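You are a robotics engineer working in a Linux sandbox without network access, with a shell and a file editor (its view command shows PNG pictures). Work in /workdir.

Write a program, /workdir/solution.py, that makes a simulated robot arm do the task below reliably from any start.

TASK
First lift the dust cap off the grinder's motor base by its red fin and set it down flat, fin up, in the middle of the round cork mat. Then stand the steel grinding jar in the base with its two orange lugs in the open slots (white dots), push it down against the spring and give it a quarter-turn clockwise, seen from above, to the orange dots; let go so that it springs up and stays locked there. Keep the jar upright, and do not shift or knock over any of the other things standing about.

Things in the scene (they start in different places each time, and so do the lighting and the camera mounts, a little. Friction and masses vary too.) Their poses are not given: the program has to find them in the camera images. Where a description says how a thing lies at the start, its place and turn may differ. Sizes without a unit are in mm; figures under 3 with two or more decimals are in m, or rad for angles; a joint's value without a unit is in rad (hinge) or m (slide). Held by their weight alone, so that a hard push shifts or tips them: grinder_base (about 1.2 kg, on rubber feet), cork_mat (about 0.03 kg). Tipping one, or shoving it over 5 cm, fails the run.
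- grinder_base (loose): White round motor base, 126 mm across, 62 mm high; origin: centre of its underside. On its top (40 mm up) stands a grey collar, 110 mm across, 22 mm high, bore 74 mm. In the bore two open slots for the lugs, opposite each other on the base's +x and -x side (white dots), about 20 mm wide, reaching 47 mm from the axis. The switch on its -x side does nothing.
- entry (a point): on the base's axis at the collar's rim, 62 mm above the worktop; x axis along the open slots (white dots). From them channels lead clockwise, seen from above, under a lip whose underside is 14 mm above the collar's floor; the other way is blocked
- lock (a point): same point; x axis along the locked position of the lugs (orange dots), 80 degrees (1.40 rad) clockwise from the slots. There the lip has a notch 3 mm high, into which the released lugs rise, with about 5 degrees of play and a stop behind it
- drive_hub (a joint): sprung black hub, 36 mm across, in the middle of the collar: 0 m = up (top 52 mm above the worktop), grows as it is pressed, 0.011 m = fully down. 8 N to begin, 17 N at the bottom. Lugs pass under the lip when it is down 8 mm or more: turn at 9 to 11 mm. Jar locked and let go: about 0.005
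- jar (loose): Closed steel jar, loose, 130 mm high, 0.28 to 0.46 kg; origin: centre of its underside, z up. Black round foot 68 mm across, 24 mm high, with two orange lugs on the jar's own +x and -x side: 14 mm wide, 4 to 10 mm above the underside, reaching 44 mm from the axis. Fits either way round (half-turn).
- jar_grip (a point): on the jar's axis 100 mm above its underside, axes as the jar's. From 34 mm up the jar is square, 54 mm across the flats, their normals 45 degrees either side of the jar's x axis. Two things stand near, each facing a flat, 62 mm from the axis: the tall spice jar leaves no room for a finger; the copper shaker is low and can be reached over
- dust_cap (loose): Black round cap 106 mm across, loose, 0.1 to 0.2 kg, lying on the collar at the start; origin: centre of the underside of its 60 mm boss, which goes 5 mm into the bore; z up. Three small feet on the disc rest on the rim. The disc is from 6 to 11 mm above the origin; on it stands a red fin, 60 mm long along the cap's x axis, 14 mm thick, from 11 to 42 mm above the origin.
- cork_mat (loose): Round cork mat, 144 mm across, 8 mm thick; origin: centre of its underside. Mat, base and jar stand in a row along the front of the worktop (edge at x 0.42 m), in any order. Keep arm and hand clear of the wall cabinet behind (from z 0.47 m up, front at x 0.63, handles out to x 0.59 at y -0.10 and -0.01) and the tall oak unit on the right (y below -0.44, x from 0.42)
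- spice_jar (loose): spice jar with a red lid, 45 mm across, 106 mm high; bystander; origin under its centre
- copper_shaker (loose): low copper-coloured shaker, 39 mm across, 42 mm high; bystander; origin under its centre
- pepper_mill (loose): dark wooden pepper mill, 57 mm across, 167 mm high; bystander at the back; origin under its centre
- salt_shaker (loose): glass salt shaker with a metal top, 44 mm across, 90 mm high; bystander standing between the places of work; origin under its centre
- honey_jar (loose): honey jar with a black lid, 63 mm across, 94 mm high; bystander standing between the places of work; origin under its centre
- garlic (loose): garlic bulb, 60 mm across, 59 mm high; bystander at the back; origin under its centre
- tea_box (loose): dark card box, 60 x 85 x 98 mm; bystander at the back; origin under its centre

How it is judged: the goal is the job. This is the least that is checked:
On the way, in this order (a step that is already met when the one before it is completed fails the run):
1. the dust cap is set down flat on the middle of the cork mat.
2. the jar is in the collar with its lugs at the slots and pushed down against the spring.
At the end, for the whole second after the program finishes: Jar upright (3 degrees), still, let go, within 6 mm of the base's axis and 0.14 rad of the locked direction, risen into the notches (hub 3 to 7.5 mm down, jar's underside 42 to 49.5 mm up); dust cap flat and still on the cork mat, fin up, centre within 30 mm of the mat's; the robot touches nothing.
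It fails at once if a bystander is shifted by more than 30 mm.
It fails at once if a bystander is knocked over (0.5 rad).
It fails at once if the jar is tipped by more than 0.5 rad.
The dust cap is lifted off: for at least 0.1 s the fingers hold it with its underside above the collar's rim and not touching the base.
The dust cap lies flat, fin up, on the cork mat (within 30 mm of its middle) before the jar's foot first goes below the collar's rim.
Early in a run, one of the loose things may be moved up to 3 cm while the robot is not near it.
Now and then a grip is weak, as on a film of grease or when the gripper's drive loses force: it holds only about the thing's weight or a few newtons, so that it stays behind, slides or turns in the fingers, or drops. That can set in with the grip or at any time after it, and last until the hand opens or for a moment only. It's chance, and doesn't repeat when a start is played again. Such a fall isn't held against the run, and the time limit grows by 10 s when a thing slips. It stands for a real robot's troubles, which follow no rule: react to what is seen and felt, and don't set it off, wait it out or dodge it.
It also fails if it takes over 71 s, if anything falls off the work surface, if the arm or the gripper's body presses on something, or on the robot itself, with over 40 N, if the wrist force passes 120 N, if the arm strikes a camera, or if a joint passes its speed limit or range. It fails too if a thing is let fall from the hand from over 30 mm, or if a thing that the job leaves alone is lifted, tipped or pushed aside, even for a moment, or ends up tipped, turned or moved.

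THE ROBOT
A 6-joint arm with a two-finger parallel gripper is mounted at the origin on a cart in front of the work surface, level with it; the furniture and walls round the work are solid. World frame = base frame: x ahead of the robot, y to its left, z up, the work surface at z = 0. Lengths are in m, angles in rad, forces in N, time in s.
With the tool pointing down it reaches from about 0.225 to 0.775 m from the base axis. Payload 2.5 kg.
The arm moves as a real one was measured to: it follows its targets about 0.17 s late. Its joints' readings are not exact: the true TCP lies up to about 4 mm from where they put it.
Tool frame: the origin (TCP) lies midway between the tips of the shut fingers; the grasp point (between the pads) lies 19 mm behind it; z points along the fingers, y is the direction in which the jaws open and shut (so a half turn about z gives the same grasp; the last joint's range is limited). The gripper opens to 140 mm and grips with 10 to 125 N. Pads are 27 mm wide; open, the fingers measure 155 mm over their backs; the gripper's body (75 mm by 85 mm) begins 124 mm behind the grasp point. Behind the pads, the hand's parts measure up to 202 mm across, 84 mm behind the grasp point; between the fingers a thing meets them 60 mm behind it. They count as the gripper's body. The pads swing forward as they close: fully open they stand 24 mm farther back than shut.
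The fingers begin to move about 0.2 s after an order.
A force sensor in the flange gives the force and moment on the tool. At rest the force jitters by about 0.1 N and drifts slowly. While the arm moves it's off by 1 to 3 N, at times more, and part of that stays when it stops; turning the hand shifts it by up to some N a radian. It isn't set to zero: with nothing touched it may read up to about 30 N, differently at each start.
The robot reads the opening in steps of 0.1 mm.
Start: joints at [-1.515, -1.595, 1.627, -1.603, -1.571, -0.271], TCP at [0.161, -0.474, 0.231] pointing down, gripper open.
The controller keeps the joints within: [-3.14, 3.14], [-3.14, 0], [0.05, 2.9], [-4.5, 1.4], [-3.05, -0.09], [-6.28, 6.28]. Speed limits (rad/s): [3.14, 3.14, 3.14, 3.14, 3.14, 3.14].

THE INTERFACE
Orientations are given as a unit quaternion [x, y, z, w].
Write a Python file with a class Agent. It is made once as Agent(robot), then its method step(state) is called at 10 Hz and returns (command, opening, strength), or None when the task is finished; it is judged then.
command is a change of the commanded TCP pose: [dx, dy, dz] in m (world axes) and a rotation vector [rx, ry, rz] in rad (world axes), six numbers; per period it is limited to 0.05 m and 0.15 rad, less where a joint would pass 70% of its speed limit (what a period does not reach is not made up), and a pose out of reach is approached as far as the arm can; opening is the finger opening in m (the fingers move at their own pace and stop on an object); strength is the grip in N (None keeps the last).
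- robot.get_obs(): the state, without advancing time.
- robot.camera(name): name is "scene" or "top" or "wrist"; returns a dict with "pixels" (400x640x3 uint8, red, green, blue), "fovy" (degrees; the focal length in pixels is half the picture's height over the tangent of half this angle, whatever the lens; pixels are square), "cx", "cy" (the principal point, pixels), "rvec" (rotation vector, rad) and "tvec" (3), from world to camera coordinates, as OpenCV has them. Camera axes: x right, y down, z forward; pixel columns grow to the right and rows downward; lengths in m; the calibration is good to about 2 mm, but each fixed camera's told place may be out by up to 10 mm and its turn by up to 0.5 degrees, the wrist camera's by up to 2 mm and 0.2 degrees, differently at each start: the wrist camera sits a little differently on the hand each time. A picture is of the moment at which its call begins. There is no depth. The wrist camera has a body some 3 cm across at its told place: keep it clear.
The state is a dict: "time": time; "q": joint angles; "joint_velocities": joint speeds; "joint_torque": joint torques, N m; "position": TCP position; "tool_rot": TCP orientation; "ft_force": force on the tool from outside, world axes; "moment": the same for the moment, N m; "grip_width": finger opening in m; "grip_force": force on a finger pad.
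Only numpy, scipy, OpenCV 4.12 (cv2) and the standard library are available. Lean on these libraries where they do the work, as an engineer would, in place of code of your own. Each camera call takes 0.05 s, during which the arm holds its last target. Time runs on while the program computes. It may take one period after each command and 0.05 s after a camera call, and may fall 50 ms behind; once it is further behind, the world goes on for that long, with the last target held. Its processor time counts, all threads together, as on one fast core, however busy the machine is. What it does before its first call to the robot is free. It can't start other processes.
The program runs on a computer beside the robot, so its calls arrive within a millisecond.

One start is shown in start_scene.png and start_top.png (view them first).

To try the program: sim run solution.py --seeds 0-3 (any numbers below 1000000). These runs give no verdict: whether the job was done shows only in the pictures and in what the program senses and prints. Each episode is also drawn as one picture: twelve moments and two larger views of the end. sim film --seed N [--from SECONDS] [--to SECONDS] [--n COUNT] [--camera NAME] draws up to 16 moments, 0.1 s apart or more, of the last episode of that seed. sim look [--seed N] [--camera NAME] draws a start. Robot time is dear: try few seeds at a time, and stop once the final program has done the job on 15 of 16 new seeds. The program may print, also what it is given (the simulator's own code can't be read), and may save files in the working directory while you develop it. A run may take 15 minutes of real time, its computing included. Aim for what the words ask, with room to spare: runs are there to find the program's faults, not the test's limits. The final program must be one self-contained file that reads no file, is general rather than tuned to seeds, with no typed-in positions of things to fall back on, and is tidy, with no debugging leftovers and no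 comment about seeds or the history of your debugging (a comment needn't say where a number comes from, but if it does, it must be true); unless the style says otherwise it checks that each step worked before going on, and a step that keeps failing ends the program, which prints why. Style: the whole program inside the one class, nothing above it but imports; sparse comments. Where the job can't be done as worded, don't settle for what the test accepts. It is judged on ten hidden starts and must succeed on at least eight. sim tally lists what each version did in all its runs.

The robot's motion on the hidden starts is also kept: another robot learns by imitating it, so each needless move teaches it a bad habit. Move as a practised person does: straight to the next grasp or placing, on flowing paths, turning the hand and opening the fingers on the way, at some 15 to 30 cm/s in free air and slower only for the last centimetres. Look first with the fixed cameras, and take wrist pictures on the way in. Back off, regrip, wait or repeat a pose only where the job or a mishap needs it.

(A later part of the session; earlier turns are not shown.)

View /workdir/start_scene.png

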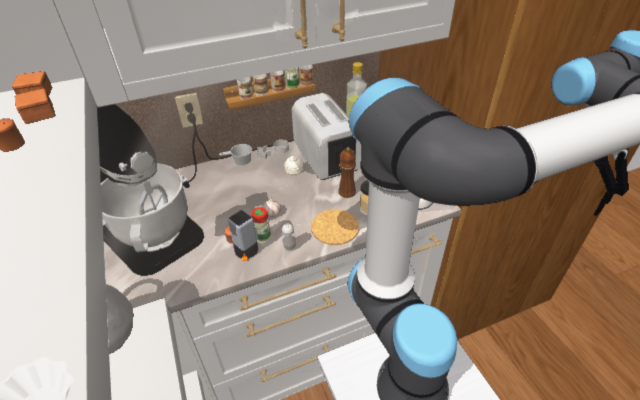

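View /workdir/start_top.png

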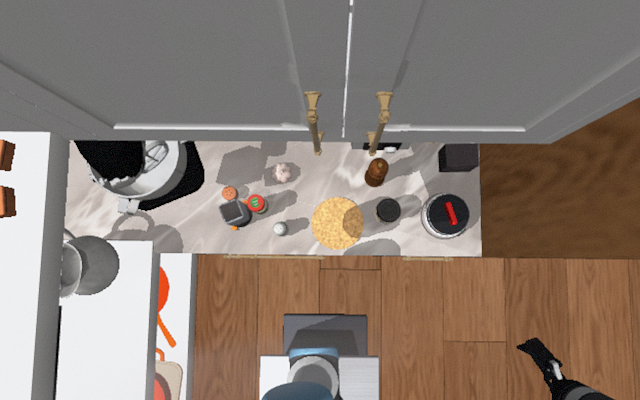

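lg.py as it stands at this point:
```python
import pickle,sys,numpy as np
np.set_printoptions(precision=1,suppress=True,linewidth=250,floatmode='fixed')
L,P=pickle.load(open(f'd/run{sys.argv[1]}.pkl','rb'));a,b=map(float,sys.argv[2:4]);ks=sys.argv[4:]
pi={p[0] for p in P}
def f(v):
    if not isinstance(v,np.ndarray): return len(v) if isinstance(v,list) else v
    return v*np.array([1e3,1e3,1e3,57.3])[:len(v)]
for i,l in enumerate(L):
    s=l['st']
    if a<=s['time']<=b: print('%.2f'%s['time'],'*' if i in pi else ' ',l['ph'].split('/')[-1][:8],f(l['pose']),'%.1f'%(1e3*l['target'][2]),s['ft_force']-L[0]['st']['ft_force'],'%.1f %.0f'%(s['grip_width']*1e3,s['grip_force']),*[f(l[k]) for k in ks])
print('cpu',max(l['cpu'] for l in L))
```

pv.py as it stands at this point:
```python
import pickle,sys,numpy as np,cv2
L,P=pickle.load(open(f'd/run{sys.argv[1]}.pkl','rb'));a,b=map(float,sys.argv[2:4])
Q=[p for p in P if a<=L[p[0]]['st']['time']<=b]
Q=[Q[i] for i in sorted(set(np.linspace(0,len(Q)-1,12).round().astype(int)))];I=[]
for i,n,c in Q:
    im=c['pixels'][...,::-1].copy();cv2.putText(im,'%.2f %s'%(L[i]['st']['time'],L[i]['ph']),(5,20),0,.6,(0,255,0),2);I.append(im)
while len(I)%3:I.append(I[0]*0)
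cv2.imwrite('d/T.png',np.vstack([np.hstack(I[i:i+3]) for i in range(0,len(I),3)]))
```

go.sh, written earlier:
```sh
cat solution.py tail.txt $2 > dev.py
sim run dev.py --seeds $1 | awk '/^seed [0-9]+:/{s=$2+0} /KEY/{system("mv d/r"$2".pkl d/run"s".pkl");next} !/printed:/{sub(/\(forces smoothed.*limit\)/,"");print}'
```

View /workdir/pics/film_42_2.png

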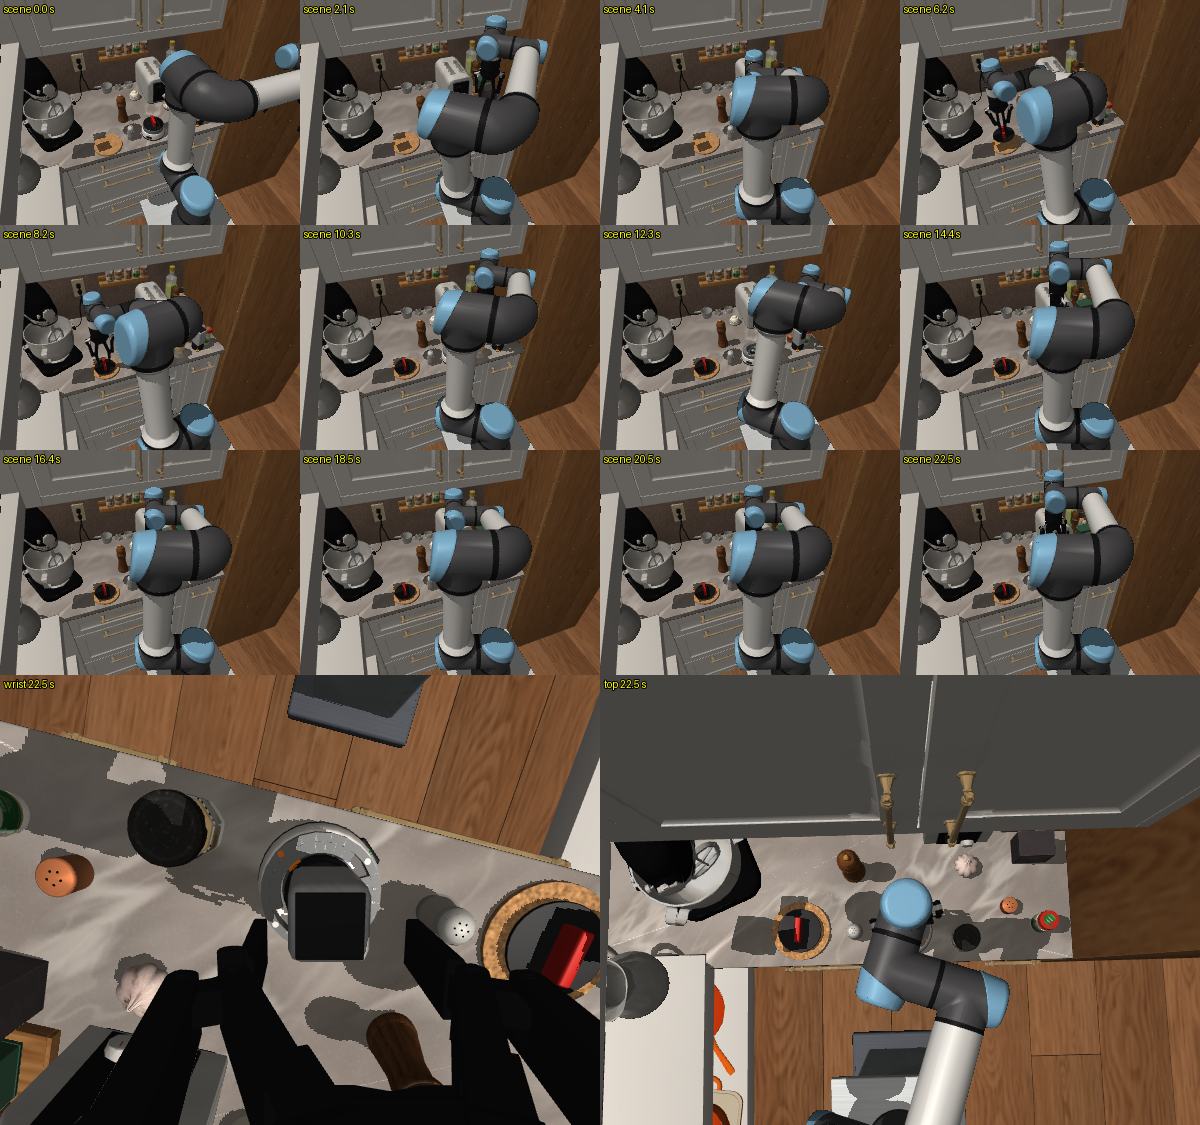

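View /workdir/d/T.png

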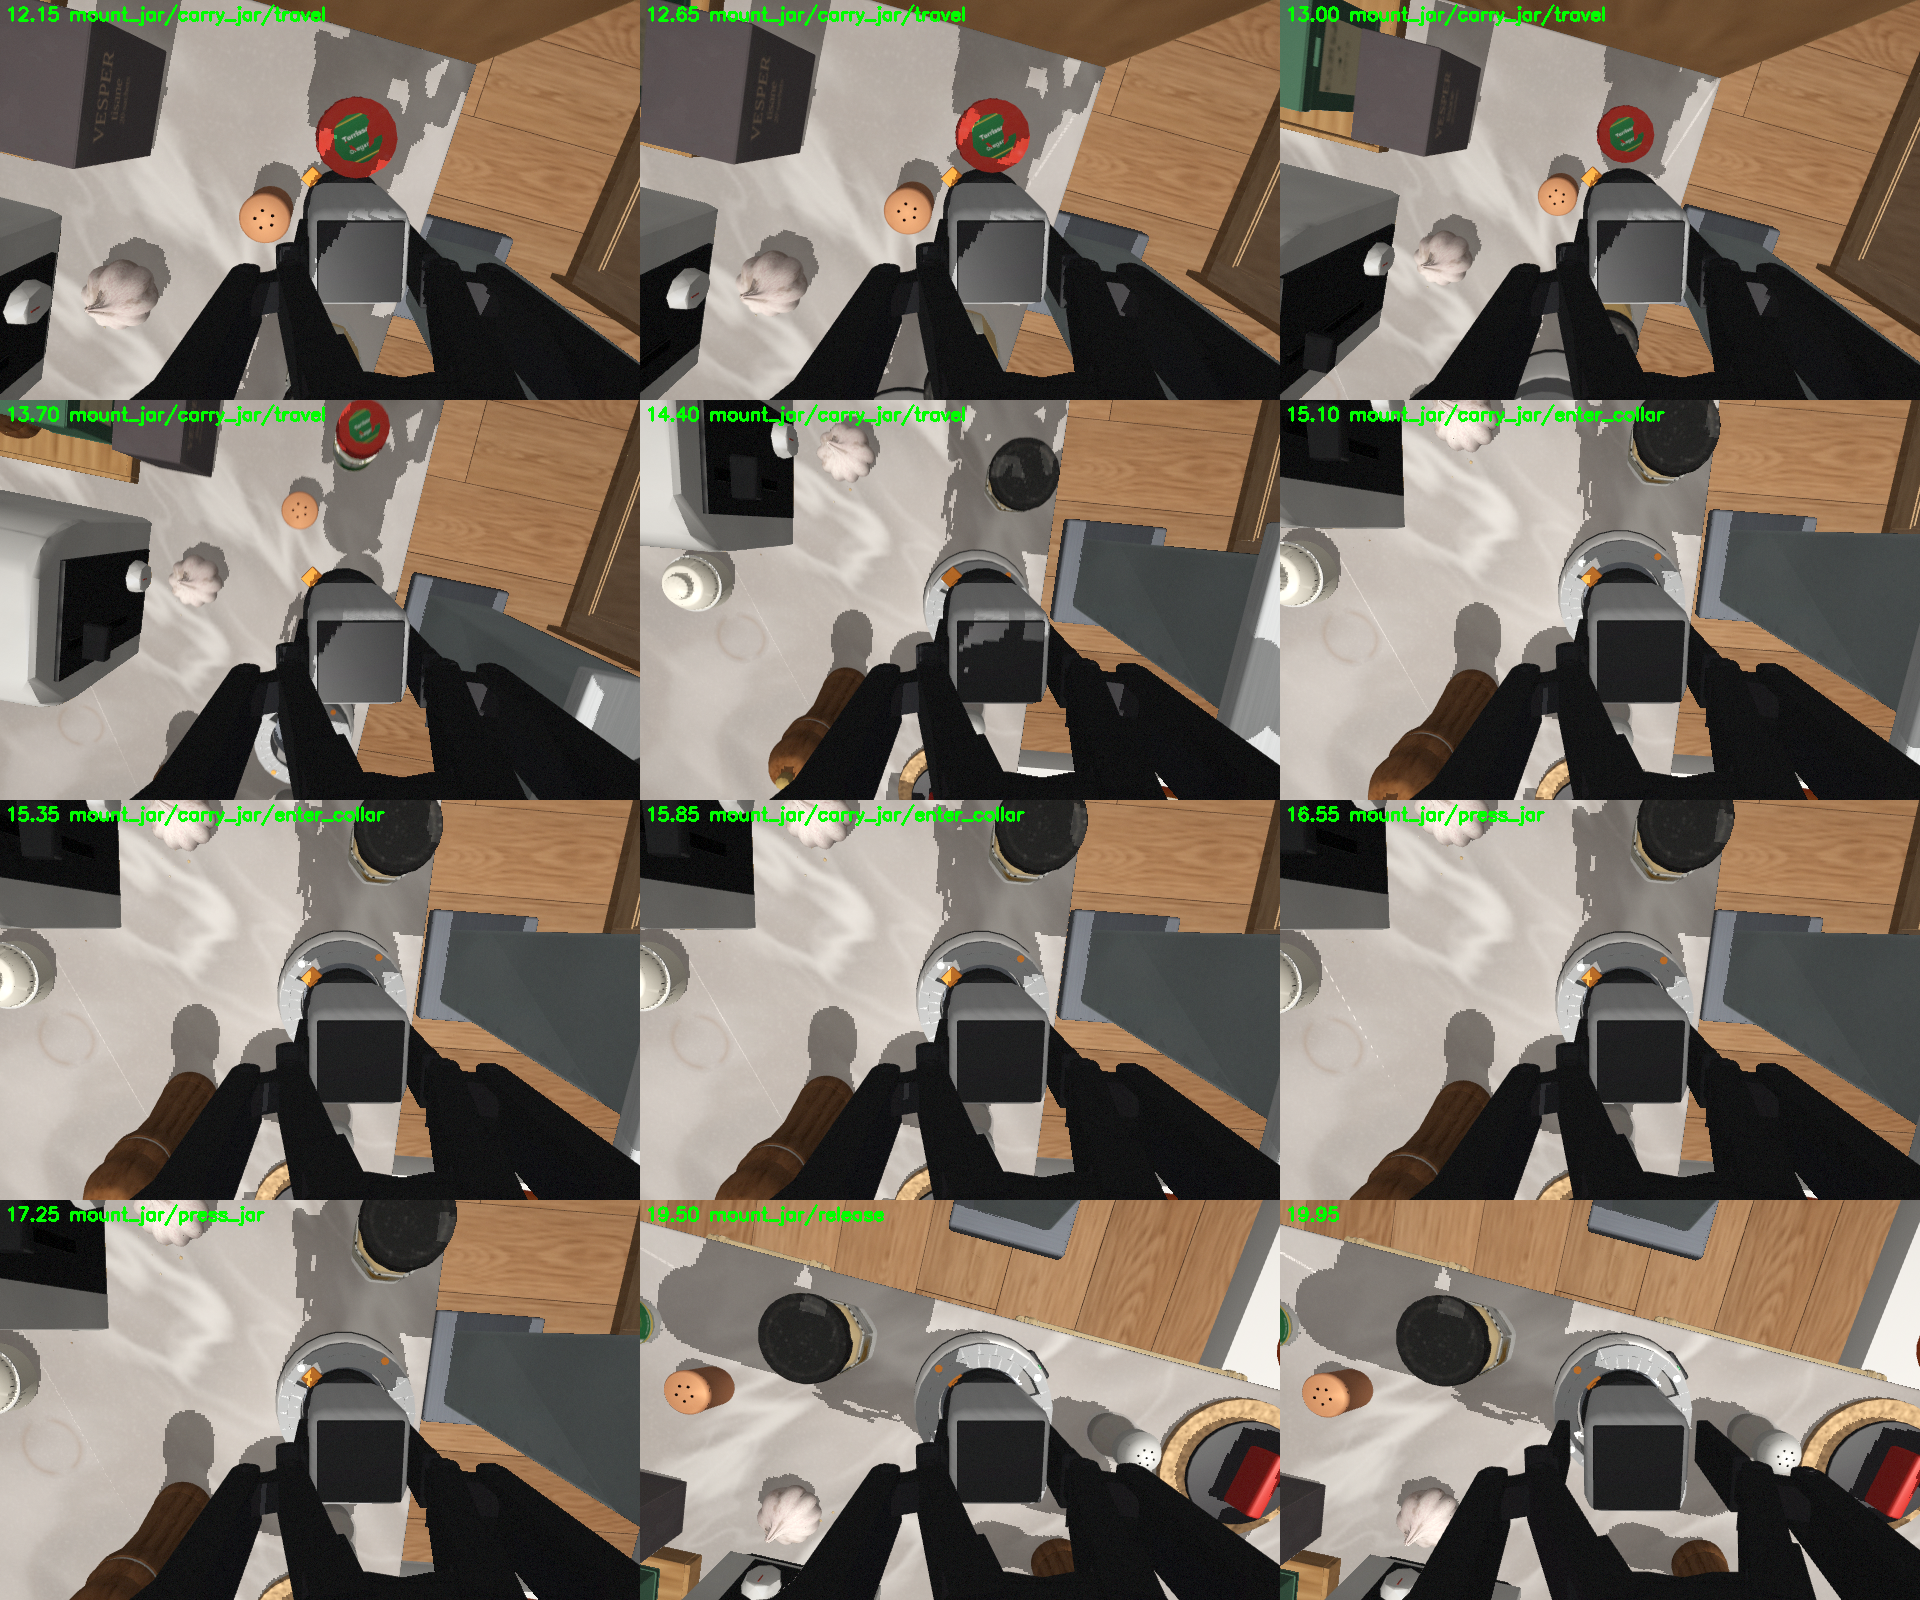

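```bash
cd /workdir; bash go.sh 0,5,6,15,20,33
```

```text
seed 0: ran (23.5 s)
  peaks : {'wrist_N': 24.0, 'joint_speed': 0.53}
    lock rise 5.3 z 47.9 yaw 0.001 off 1.0 locks 8 sd 0.001
    Done: the cap is on the mat and the jar is locked.
seed 5: ran (15.0 s)
  peaks : {'wrist_N': 21.25, 'joint_speed': 0.39}
    At 12.8 s the base's dots or the jar's lugs had not been seen.
    At 13.1 s the base's dots or the jar's lugs had not been seen.
    At 13.3 s the base's dots or the jar's lugs had not been seen.
    At 13.7 s the base's dots or the jar's lugs had not been seen.
    Stopped: after 4 tries the base's dots or the jar's lugs had not been seen
seed 6: ran (23.45 s)
  peaks : {'wrist_N': 24.97, 'joint_speed': 0.3}
    lock rise 5.4 z 48.9 yaw -0.001 off 1.2 locks 12 sd 0.001
    Done: the cap is on the mat and the jar is locked.
seed 15: ran (14.3 s)
  peaks : {'wrist_N': 4.23, 'joint_speed': 0.19}
    At 12.1 s the base's dots or the jar's lugs had not been seen.
    At 12.3 s the base's dots or the jar's lugs had not been seen.
    At 12.7 s the base's dots or the jar's lugs had not been seen.
    At 12.9 s the base's dots or the jar's lugs had not been seen.
    Stopped: after 4 tries the base's dots or the jar's lugs had not been seen
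seed 20: ran (22.35 s)
  peaks : {'wrist_N': 22.96, 'joint_speed': 0.49}
    lock rise 5.1 z 48.7 yaw 0.001 off 2.0 locks 5 sd 0.002
    Done: the cap is on the mat and the jar is locked.
seed 33: ran (22.0 s)
  peaks : {'wrist_N': 21.62, 'joint_speed': 0.3}
    lock rise 5.5 z 47.4 yaw 0.003 off 2.1 locks 8 sd 0.002
    Done: the cap is on the mat and the jar is locked.
seed 0 drawn, picture: /workdir/pics/film_48_0.png
seed 5 drawn, picture: /workdir/pics/film_48_5.png
seed 6 drawn, picture: /workdir/pics/film_48_6.png
seed 15 drawn, picture: /workdir/pics/film_48_15.png
seed 20 drawn, picture: /workdir/pics/film_48_20.png
seed 33 drawn, picture: /workdir/pics/film_48_33.png
6 run
```

```bash
cd /workdir; python3 lg.py 15 0 14 locks lugs cap| grep '\*'; python3 lg.py 5 12 13 locks lugs; python3 pv.py 5 5 13; cp d/T.png d/S.png; python3 pv.py 15 3 12.2
```

View /workdir/d/S.png

View /workdir/d/T.png

```text
0.00 * travel [ 160.5 -473.5  231.2  -71.3] 231.3 [0.0 0.0 0.0] 140.0 0 0 2 [ 553.0 -341.3   57.0  157.9]
0.25 * travel [ 162.3 -471.2  231.2  -71.0] 231.3 [-0.6 -1.1  0.0] 140.0 0 0 2 [ 553.0 -341.3   57.0  157.9]
0.60 * travel [ 190.6 -438.9  231.3  -66.6] 231.3 [-2.3 -0.5  0.9] 55.1 0 0 2 [ 553.0 -341.3   57.0  157.9]
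0.95 * travel [ 251.4 -385.8  231.4  -57.8] 231.3 [-0.8  0.3  0.7] 46.0 0 0 2 [ 553.0 -341.3   57.0  157.9]
1.30 * travel [ 321.4 -347.6  231.5  -48.4] 231.3 [-1.9  1.1  0.3] 46.0 0 0 2 [ 553.0 -341.3   57.0  157.9]
1.65 * travel [ 398.0 -328.6  231.8  -39.0] 229.0 [-1.6 -1.1 -0.4] 46.0 0 0 2 [ 559.9 -336.7   57.0  157.7]
2.00 * travel [ 484.5 -326.7  225.4  -29.8] 193.8 [-2.5  0.0  2.2] 46.0 0 0 2 [ 556.7 -337.9   57.1  158.1]
2.35 * travel [ 546.3 -335.3  183.9  -23.2] 133.6 [-0.7  0.2  0.8] 46.0 0 0 2 [ 553.6 -338.2   57.0  156.8]
2.70 * travel [ 555.1 -338.3  124.6  -22.6] 85.3 [-1.8  0.8  1.0] 46.0 0 0 2 [ 553.1 -338.6   56.8  157.4]
3.55 * travel [ 553.3 -338.7   76.1  -22.6] 79.0 [-2.4 -0.2  4.0] 12.4 37 0 2 [ 553.1 -338.6   56.8  157.4]
3.70 * travel [ 553.2 -338.6   76.3  -22.6] 88.3 [-2.2 -0.4 -0.4] 12.4 36 0 2 [ 553.1 -338.6   56.8  157.4]
4.05 * travel [ 553.1 -338.1   96.8  -22.6] 147.2 [-1.9 -0.7 -2.5] 12.4 36 0 2 [ 553.1 -338.6   56.8  157.4]
4.40 * travel [ 549.6 -315.0  152.6  -22.7] 175.1 [-1.0 -2.3  0.4] 12.4 36 0 2 [ 553.1 -338.6   56.8  157.4]
4.75 * travel [ 539.5 -240.0  174.3  -22.7] 175.1 [-0.3  0.2 -1.5] 12.4 36 0 2 [ 553.1 -338.6   56.8  157.4]
5.10 * travel [ 530.5 -151.5  175.1  -22.6] 175.1 [-2.6 -1.1  0.2] 12.4 36 0 2 [ 553.1 -338.6   56.8  157.4]
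5.45 * travel [530.7 -57.8 175.0 -22.7] 175.1 [-1.6 -0.3 -0.8] 12.4 36 0 2 [ 553.1 -338.6   56.8  157.4]
5.80 * travel [536.2  38.2 174.9 -22.6] 175.1 [-2.3 -0.6 -1.2] 13.0 23 0 2 [ 553.1 -338.6   56.8  157.4]
6.15 * travel [541.4 131.5 174.9 -22.6] 166.4 [-1.3 -0.3 -0.2] 13.0 23 0 2 [ 553.1 -338.6   56.8  157.4]
6.50 * travel [549.1 218.9 160.3 -22.6] 121.7 [-1.6  0.2 -0.9] 13.0 23 0 2 [ 553.1 -338.6   56.8  157.4]
6.85 * travel [552.7 262.3 112.9 -22.6] 65.8 [-2.3  1.5 -0.4] 13.0 23 0 2 [ 553.1 -338.6   56.8  157.4]
7.20 * travel [552.2 264.8  59.6 -22.6] 33.2 [-1.3 -0.8 -1.4] 13.0 23 0 2 [ 553.1 -338.6   56.8  157.4]
8.65 * travel [553.5 262.6  26.6 -22.6] 30.0 [-1.8  0.2  1.2] 46.0 0 0 2 [553.5 262.6   8.0 -22.6]
8.80 * travel [553.4 262.5  26.9 -22.6] 40.3 [-1.1 -0.2  1.1] 46.0 0 0 2 [553.5 262.6   8.0 -22.6]
9.15 * travel [553.4 262.5  49.9 -22.6] 110.5 [-1.0  0.2 -1.3] 46.0 0 0 2 [553.5 262.6   8.0 -22.6]
9.50 * travel [547.9 254.0 120.2 -22.7] 161.7 [-0.9  1.7  0.9] 46.0 0 0 2 [553.5 262.6   8.0 -22.6]
9.85 * travel [518.7 202.3 161.9 -22.9] 165.1 [-0.4  1.5  1.6] 68.3 0 0 2 [553.5 262.6   8.0 -22.6]
10.20 * travel [496.8 127.7 165.2 -23.2] 165.1 [-1.9  1.2  0.3] 78.0 0 0 2 [553.5 262.6   8.0 -22.6]
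10.55 * travel [500.8  52.3 165.2 -23.5] 165.1 [-2.9  1.9  1.2] 78.0 0 0 2 [553.5 262.6   8.0 -22.6]
10.90 * travel [527.6 -25.0 165.3 -24.5] 163.1 [-2.0  0.1  0.3] 78.0 0 0 3 [553.5 262.6   8.0 -22.6]
11.25 * travel [547.6 -61.3 159.1 -25.3] 132.3 [-1.6  0.3  1.9] 78.0 0 0 4 [553.5 262.6   8.0 -22.6]
11.60 * travel [551.2 -59.9 124.3 -25.5] 91.2 [-1.4  0.0  2.1] 78.0 0 0 5 [553.5 262.6   8.0 -22.6]
12.05 * glide [551.9 -57.4  85.4 -25.6] 83.0 [-2.2 -0.1  0.6] 78.0 0 0 5 [553.5 262.6   8.0 -22.6]
12.20 * glide [551.9 -57.3  83.4 -25.6] 83.0 [-2.0 -0.7  1.4] 78.0 0 0 7 [553.5 262.6   8.0 -22.6]
12.35 * glide [552.0 -57.4  83.1 -25.6] 83.0 [-2.1 -0.5  1.4] 78.0 0 0 7 [553.5 262.6   8.0 -22.6]
12.50 * glide [552.3 -57.7  83.0 -25.5] 83.0 [-1.7  0.2  1.3] 78.0 0 0 9 [553.5 262.6   8.0 -22.6]
12.65 * glide [552.5 -57.8  83.0 -25.4] 83.0 [-2.0 -0.1  1.3] 78.0 0 0 9 [553.5 262.6   8.0 -22.6]
12.80 * glide [552.6 -57.9  83.0 -25.3] 83.0 [-1.8 -0.1  1.2] 78.0 0 0 11 [553.5 262.6   8.0 -22.6]
12.95 *  [552.6 -57.9  83.0 -25.3] 83.0 [-1.8 -0.1  1.3] 78.0 0 0 11 [553.5 262.6   8.0 -22.6]
12.10   travel [567.3 -56.2 148.7 -85.6] 115.8 [1.2 0.3 1.3] 78.0 0 0 5
12.20   travel [568.4 -55.6 138.4 -85.7] 101.4 [ 1.4 -0.0  1.9] 78.0 0 0 5
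12.30 * travel [569.2 -55.2 124.3 -85.7] 91.2 [-0.2  0.7  0.4] 78.0 0 0 6
12.45   travel [569.7 -54.9 105.9 -85.8] 85.0 [ 1.3 -0.7 -0.5] 78.0 0 0 6
12.55   travel [569.9 -54.8  96.9 -85.8] 83.0 [ 0.3 -0.7 -0.5] 78.0 0 0 6
12.65   settle [570.0 -54.8  89.5 -85.8] 83.0 [ 1.1 -0.7  0.1] 78.0 0 0 6
12.75 * glide [570.0 -54.8  85.4 -85.9] 83.0 [ 0.6  0.2 -0.1] 78.0 0 0 6
12.90 * glide [570.1 -54.8  83.4 -85.9] 83.0 [0.3 0.2 0.5] 78.0 0 0 7
cpu 0.02534846900000004
```

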